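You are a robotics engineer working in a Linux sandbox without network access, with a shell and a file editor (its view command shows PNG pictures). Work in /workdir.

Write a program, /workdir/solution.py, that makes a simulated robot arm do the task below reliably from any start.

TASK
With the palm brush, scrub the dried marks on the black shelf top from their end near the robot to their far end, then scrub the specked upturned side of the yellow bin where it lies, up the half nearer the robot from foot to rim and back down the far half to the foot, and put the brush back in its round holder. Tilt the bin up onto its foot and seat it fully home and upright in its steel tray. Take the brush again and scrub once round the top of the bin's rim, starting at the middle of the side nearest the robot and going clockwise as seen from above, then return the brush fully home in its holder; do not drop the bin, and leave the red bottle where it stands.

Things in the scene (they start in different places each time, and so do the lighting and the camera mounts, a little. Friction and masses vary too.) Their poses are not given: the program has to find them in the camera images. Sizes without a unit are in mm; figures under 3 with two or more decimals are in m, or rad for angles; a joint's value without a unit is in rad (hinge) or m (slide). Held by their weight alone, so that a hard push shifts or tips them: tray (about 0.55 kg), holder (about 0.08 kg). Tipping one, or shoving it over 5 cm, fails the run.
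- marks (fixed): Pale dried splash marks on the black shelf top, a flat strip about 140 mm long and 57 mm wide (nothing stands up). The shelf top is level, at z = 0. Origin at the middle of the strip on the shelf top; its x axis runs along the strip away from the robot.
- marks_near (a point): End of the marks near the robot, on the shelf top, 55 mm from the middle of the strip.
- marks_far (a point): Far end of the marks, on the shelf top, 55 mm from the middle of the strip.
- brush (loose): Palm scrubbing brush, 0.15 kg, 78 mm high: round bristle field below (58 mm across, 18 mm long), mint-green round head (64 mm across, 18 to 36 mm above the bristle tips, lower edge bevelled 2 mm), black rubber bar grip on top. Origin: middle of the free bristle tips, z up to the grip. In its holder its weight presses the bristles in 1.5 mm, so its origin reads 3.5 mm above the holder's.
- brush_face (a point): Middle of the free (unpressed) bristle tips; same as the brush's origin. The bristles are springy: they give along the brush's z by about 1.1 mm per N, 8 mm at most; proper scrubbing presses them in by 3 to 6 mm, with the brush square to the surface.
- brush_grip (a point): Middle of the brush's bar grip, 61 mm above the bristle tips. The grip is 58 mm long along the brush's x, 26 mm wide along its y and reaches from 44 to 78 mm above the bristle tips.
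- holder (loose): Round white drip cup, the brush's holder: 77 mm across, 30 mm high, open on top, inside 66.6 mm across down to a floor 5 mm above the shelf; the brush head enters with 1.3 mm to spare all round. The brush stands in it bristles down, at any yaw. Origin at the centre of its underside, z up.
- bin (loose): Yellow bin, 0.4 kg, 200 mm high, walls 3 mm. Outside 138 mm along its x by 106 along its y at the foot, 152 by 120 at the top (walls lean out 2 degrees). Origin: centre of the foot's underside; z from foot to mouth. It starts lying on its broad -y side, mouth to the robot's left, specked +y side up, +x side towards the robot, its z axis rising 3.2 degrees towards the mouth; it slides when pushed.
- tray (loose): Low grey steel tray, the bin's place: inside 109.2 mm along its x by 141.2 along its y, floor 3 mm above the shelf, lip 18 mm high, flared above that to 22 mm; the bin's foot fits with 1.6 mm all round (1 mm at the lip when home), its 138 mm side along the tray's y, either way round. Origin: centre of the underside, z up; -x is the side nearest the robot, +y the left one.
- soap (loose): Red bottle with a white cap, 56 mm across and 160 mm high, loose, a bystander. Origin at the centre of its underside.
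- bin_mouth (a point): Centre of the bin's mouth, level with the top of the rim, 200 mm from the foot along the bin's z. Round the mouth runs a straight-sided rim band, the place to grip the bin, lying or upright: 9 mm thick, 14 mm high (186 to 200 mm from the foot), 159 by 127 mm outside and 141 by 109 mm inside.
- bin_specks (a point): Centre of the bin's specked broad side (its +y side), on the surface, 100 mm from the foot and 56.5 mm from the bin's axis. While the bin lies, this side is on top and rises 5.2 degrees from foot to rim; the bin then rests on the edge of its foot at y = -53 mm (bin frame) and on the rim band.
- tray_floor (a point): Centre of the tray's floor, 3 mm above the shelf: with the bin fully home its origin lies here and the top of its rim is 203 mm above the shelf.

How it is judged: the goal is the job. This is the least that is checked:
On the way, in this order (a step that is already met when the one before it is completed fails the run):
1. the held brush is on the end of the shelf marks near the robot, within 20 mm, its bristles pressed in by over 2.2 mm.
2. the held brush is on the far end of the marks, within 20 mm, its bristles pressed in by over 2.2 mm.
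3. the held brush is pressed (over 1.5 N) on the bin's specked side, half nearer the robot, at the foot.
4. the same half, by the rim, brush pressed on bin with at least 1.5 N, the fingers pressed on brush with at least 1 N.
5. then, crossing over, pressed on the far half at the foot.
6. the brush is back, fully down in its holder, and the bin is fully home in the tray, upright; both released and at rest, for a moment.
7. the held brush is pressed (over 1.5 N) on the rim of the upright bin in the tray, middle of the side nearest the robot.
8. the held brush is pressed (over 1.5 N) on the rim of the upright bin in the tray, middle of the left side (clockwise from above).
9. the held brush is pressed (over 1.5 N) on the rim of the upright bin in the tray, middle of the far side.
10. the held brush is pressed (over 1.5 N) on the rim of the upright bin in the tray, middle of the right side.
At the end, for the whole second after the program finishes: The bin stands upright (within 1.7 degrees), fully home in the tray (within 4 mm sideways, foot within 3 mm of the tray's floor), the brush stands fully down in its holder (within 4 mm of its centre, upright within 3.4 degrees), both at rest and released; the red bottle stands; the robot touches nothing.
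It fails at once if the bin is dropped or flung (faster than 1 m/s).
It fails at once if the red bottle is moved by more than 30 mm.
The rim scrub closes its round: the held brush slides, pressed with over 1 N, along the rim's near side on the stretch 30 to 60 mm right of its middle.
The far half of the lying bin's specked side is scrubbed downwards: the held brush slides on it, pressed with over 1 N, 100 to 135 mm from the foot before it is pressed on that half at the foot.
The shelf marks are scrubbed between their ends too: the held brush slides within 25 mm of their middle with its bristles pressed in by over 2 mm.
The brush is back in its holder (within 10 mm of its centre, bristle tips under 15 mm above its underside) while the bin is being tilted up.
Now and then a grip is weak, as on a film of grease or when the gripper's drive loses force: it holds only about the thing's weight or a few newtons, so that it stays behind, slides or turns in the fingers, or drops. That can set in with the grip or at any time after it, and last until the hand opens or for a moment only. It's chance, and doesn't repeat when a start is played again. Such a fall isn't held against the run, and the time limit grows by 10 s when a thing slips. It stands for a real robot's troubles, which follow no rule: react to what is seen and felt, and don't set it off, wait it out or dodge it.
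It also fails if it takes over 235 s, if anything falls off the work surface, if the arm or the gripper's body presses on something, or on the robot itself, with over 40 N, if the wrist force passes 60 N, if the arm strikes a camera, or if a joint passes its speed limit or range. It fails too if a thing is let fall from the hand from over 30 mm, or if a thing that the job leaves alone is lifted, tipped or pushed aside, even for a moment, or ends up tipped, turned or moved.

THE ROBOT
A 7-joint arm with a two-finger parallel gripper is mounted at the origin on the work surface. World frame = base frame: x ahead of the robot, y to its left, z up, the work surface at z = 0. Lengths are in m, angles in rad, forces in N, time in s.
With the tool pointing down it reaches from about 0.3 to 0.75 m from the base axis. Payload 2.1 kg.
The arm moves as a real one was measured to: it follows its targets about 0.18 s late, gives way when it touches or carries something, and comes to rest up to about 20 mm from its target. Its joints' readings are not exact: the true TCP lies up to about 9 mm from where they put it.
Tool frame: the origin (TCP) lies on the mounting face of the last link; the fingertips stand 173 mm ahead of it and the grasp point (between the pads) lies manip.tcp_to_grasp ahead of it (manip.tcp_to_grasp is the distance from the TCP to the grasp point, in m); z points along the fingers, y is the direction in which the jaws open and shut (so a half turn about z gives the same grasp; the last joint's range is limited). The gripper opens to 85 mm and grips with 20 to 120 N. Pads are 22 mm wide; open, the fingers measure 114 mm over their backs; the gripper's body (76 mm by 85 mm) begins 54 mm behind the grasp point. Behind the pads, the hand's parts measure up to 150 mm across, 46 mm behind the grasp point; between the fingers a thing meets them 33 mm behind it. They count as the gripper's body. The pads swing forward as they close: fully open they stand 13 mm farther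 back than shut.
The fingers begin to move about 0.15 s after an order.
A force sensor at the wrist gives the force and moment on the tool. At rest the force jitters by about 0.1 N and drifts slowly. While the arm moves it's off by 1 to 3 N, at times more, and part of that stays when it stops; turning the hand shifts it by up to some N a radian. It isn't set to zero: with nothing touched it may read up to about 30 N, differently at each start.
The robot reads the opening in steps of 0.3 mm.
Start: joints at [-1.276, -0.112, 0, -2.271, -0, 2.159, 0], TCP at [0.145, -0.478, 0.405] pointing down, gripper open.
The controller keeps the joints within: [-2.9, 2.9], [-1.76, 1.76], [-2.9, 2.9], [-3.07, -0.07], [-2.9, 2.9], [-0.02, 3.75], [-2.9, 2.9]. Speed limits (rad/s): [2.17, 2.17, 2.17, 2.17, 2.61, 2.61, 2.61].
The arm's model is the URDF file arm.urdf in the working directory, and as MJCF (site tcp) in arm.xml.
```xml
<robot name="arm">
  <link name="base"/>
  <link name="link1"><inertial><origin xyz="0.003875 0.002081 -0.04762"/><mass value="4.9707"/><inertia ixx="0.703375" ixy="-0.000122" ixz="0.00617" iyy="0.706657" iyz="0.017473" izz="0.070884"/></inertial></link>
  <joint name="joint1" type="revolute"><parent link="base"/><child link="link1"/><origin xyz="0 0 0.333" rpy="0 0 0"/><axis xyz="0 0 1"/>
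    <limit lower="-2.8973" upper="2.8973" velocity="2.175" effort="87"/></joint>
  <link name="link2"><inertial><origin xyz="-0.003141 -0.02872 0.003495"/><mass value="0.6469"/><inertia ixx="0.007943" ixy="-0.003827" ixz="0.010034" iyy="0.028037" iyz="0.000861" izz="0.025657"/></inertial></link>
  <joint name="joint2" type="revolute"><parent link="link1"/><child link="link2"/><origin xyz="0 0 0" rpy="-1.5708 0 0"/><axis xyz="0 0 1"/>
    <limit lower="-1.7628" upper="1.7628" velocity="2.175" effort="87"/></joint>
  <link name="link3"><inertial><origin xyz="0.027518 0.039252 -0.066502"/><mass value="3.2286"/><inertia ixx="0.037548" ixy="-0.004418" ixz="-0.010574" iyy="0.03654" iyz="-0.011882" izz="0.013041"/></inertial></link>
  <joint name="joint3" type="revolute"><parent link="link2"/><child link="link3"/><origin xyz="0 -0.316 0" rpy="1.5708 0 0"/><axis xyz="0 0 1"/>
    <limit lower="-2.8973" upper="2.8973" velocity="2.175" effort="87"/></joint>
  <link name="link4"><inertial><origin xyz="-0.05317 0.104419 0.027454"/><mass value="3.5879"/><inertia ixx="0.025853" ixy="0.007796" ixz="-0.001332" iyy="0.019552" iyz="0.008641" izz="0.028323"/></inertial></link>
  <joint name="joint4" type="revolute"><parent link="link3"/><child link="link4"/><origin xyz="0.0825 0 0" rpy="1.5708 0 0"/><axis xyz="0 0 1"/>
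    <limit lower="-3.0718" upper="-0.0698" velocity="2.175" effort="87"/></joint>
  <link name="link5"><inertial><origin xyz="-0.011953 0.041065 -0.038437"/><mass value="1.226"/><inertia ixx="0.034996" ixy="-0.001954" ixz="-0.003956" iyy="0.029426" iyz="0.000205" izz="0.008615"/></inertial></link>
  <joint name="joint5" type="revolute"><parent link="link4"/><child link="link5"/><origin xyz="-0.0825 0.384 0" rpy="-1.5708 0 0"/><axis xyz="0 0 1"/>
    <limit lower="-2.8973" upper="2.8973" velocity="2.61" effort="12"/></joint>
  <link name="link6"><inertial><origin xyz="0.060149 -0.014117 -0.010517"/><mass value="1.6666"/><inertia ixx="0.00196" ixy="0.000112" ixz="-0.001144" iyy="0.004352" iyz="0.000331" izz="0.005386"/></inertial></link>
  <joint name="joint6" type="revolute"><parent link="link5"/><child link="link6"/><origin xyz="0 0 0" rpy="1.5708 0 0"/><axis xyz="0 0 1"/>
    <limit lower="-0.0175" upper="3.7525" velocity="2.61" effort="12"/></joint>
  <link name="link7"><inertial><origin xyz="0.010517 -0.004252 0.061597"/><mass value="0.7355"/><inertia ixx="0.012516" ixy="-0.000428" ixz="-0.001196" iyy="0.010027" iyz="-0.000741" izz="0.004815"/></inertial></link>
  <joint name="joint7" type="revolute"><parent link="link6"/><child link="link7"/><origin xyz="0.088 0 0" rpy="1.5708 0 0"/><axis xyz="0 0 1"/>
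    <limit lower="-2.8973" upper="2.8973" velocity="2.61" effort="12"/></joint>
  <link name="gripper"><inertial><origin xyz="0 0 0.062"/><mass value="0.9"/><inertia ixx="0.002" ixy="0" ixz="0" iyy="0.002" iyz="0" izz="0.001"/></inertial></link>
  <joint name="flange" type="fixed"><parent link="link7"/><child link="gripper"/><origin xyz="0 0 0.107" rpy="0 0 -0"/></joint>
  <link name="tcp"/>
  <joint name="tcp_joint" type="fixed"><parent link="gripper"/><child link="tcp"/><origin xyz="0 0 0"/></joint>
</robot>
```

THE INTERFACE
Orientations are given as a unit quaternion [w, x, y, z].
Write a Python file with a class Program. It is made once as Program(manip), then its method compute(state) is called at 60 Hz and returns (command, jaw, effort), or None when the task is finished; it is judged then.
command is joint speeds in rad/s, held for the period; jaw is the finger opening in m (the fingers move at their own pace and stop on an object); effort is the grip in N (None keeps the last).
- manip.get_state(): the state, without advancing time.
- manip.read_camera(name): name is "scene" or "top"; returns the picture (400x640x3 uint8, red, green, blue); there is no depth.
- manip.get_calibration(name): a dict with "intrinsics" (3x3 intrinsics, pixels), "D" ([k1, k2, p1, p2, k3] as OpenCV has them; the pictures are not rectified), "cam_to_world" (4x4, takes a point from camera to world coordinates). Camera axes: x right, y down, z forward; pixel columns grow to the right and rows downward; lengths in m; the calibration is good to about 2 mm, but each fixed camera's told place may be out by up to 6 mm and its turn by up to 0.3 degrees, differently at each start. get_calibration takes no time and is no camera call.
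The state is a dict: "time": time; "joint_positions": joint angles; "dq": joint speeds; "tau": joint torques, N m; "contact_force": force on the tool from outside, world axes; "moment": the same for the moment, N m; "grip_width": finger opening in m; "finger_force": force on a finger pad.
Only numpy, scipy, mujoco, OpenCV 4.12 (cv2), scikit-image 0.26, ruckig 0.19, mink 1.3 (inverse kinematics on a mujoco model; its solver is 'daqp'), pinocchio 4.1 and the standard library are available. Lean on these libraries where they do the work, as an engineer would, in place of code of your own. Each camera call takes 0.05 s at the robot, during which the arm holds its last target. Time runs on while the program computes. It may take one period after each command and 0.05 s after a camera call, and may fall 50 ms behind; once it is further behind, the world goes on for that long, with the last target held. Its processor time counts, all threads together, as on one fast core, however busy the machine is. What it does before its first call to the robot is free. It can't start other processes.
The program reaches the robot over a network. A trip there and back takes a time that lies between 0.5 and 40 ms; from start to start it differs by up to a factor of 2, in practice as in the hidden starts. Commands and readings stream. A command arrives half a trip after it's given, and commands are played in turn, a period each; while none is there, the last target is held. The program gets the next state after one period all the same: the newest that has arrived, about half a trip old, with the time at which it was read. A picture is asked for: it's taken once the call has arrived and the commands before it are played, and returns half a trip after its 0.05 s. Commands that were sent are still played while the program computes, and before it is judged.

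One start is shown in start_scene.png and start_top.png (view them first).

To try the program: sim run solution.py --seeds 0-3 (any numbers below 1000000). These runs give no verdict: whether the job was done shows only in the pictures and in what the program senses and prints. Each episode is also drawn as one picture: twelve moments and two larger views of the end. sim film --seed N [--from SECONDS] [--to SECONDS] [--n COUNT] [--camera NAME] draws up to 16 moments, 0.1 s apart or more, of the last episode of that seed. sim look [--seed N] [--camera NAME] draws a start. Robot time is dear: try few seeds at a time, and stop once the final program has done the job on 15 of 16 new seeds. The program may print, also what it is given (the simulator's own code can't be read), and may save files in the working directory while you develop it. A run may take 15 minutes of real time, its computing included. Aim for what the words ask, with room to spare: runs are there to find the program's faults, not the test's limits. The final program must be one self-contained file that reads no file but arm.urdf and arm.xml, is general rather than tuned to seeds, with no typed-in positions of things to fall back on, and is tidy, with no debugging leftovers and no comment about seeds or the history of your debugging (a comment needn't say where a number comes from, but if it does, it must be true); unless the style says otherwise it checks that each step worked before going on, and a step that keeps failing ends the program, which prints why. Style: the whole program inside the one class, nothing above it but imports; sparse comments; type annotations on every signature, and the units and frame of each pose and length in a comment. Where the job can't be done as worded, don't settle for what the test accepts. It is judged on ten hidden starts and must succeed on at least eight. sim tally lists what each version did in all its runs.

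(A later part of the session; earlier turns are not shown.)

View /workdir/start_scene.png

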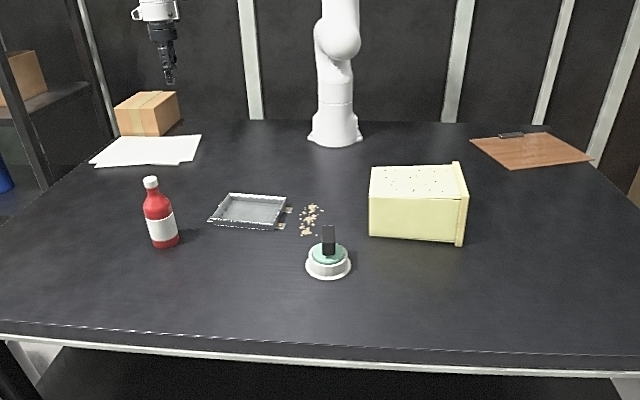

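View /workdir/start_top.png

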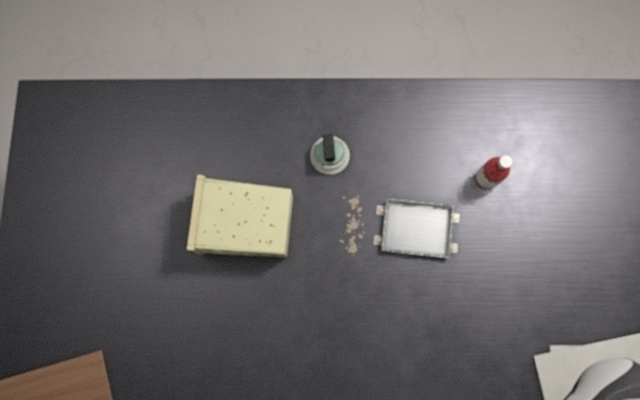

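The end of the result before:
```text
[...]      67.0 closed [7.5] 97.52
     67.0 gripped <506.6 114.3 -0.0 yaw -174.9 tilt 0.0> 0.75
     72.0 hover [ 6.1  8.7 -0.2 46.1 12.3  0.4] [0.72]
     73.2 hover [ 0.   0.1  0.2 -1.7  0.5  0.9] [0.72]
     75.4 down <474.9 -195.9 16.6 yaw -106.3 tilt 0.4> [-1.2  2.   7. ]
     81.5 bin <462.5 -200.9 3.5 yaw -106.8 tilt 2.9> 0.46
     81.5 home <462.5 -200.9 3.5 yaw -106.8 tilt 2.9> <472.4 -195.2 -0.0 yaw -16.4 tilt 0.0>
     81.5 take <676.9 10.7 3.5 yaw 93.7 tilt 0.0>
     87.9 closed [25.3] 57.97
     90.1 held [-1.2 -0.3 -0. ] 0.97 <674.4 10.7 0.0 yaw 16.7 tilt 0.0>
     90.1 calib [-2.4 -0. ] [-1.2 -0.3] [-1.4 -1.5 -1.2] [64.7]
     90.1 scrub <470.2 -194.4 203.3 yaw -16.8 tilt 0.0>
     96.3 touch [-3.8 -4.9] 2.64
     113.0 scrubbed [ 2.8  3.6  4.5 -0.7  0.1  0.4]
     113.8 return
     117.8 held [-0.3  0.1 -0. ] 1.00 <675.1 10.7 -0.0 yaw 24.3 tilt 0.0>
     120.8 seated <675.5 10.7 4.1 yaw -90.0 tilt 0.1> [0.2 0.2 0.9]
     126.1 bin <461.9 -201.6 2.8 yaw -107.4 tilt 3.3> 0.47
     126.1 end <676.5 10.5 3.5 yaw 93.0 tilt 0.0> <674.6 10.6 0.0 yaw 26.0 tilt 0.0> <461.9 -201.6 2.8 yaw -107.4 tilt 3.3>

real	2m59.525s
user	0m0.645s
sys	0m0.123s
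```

```bash
cd /workdir/dev; python3 sigs.py 3; python3 fits.py 1 60 85; cp /tmp/f.png /tmp/f1.png;  python3 fits.py 4 60 85; python3 -c "
import cv2,numpy as np;cv2.imwrite('/tmp/f.png',np.vstack([cv2.imread('/tmp/f1.png'),cv2.imread('/tmp/f.png')]))"; cd ..; sim film --seed 3 --from 7 --to 45 --n 16
```

View /tmp/p.png

View /tmp/f.png

View /workdir/pics/film_32_3.png

```text
picture: /workdir/pics/part_0_3.png
```

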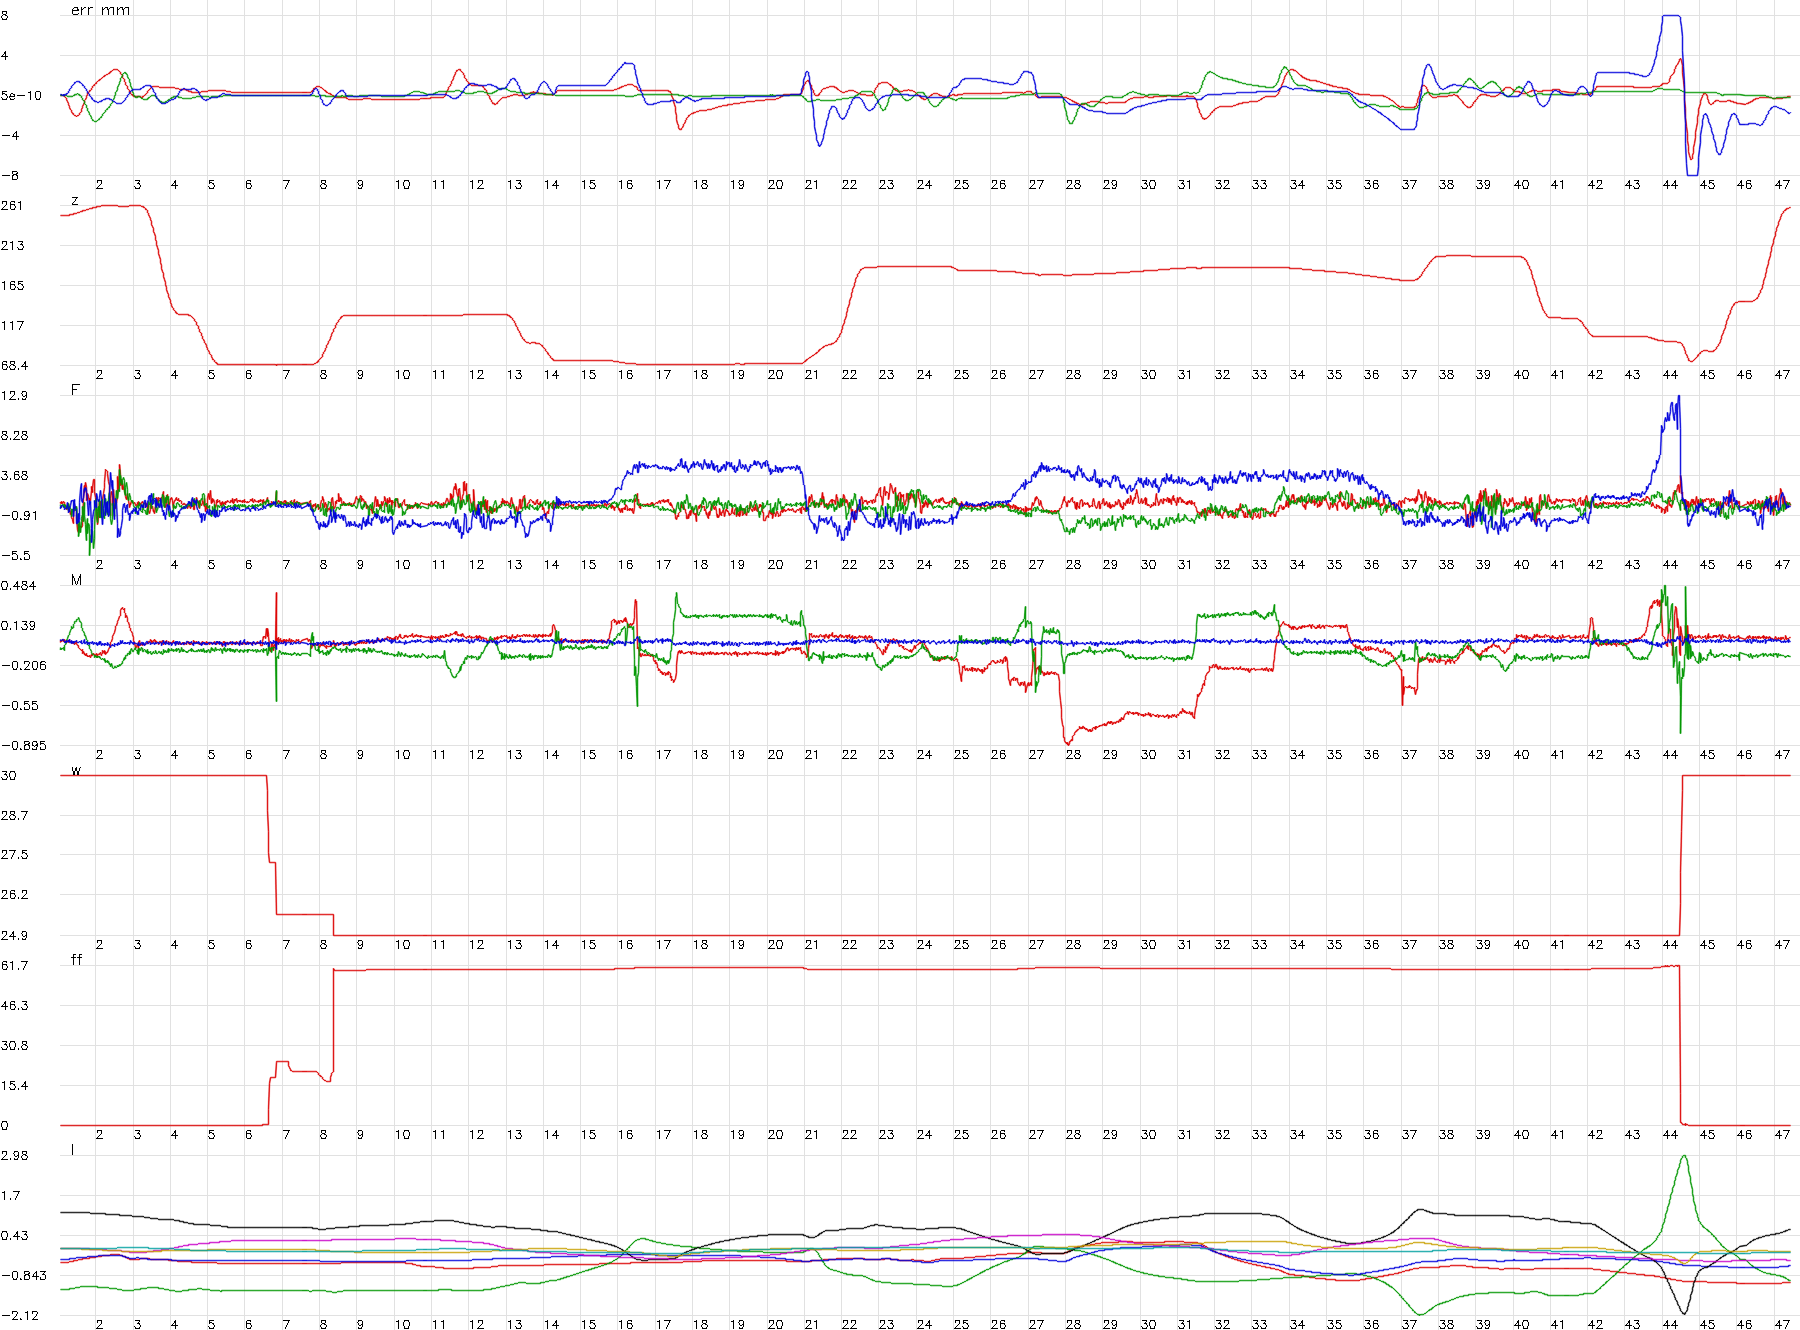

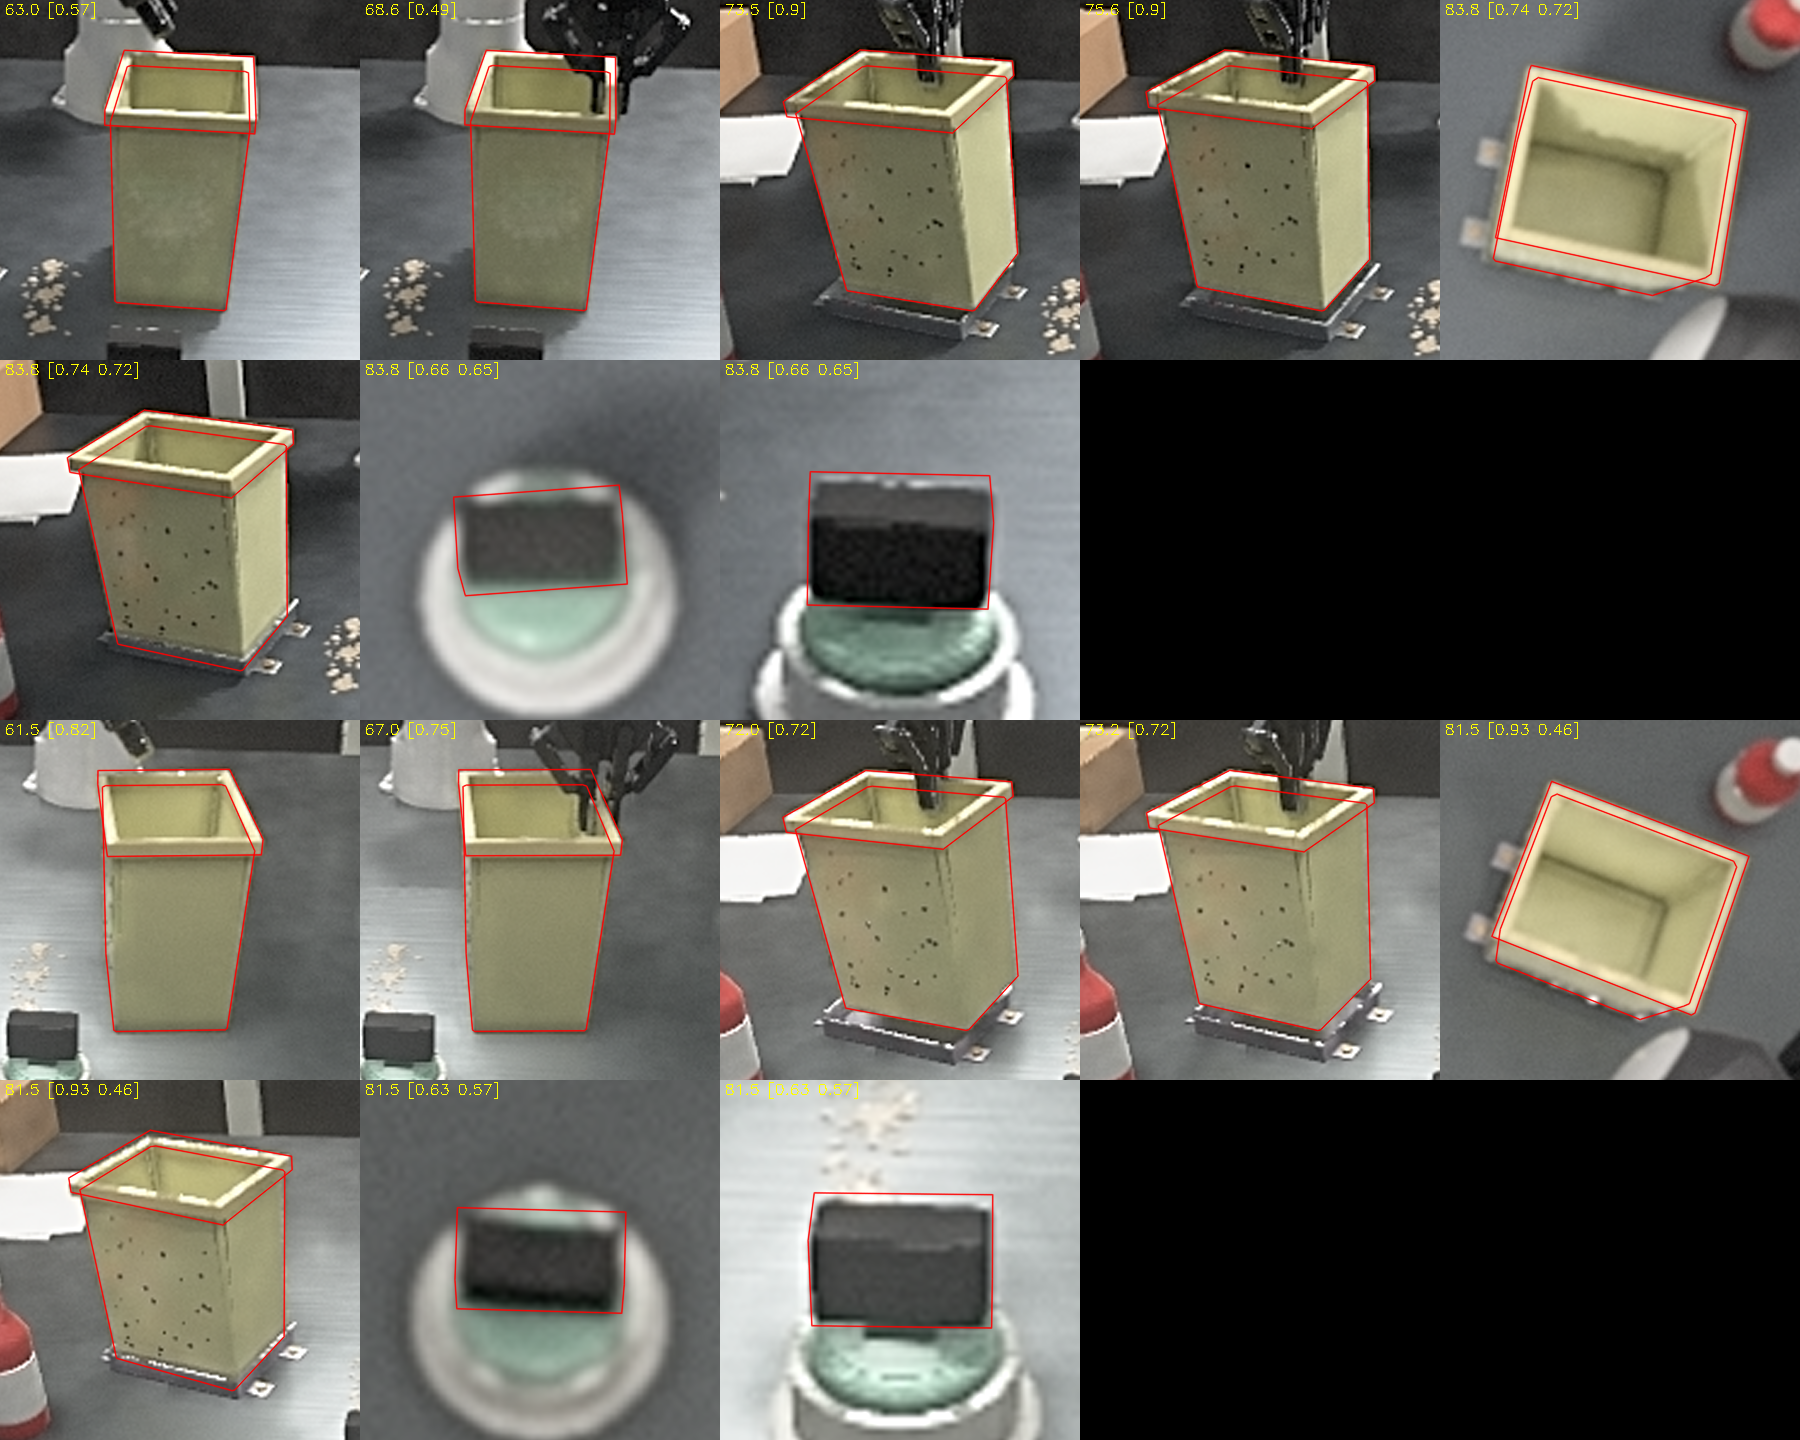

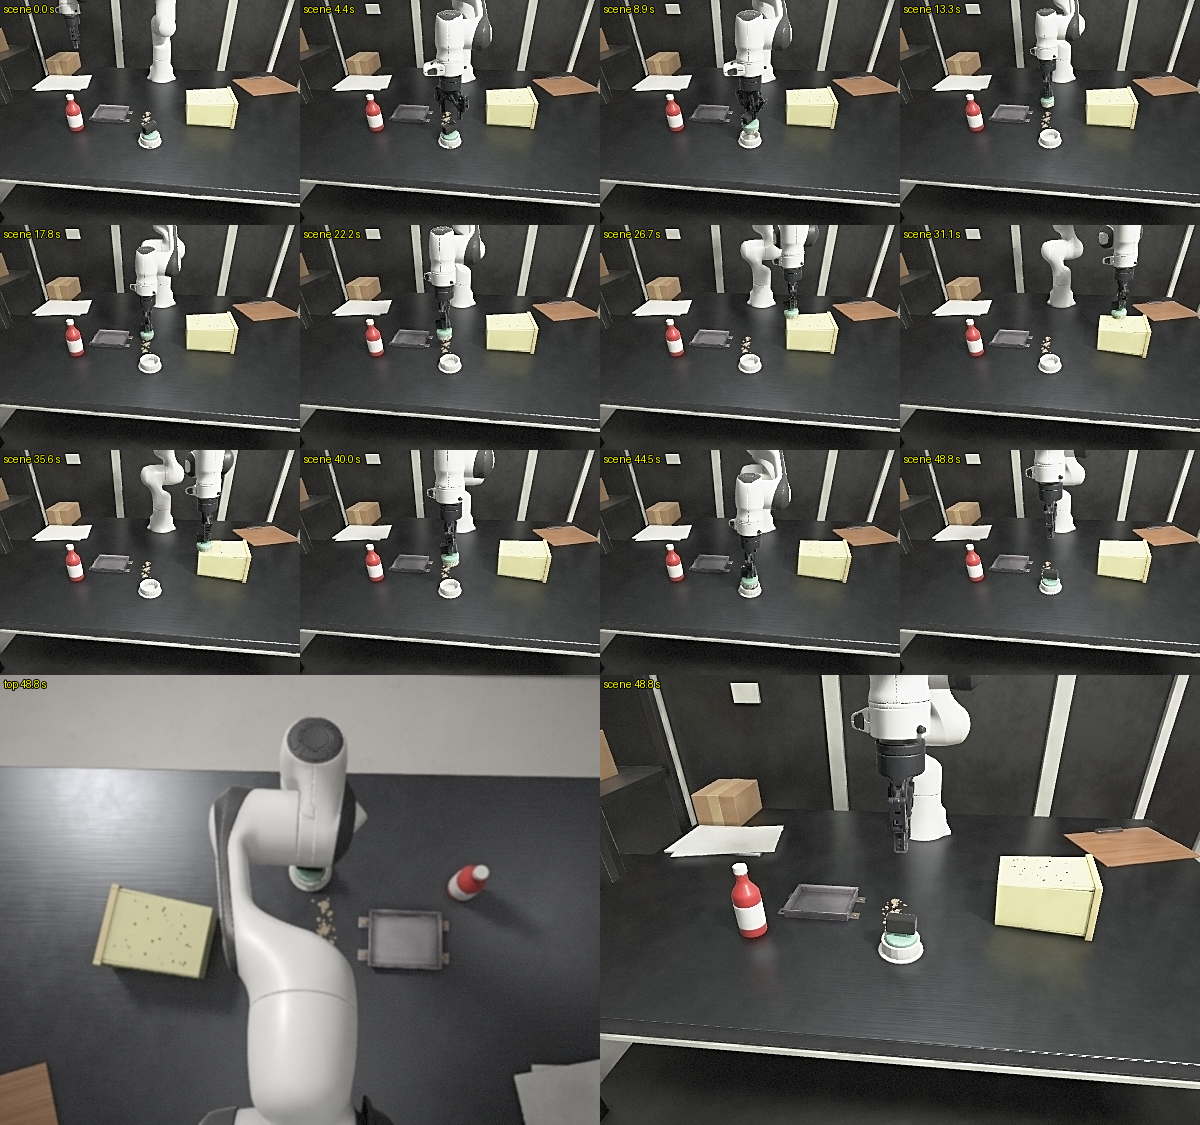

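```bash
cd /workdir/dev; python3 - <<'E'
from util import *
rows=[]
for s in (0,1,4):
    R=pickle.load(open('../data/run%d.pkl'%s,'rb'))
    ts=sorted({t for t,c,_ in R['I'] if c=='top' and 55<t<78})
    rows.append(np.hstack([[i for t,c,i in R['I'] if c=='top' and t==tt][0][60:400,130:580,::-1] for tt in ts[:4]]))
cv2.imwrite('/tmp/a.png',np.vstack(rows))
E
python3 sigs.py 4 64 78; cd ..; sim film --seed 4 --from 51 --to 62 --n 12
```

View /tmp/a.png

View /tmp/p.png

View /workdir/pics/part_1_4.png

```text
picture: /workdir/pics/part_1_4.png
```

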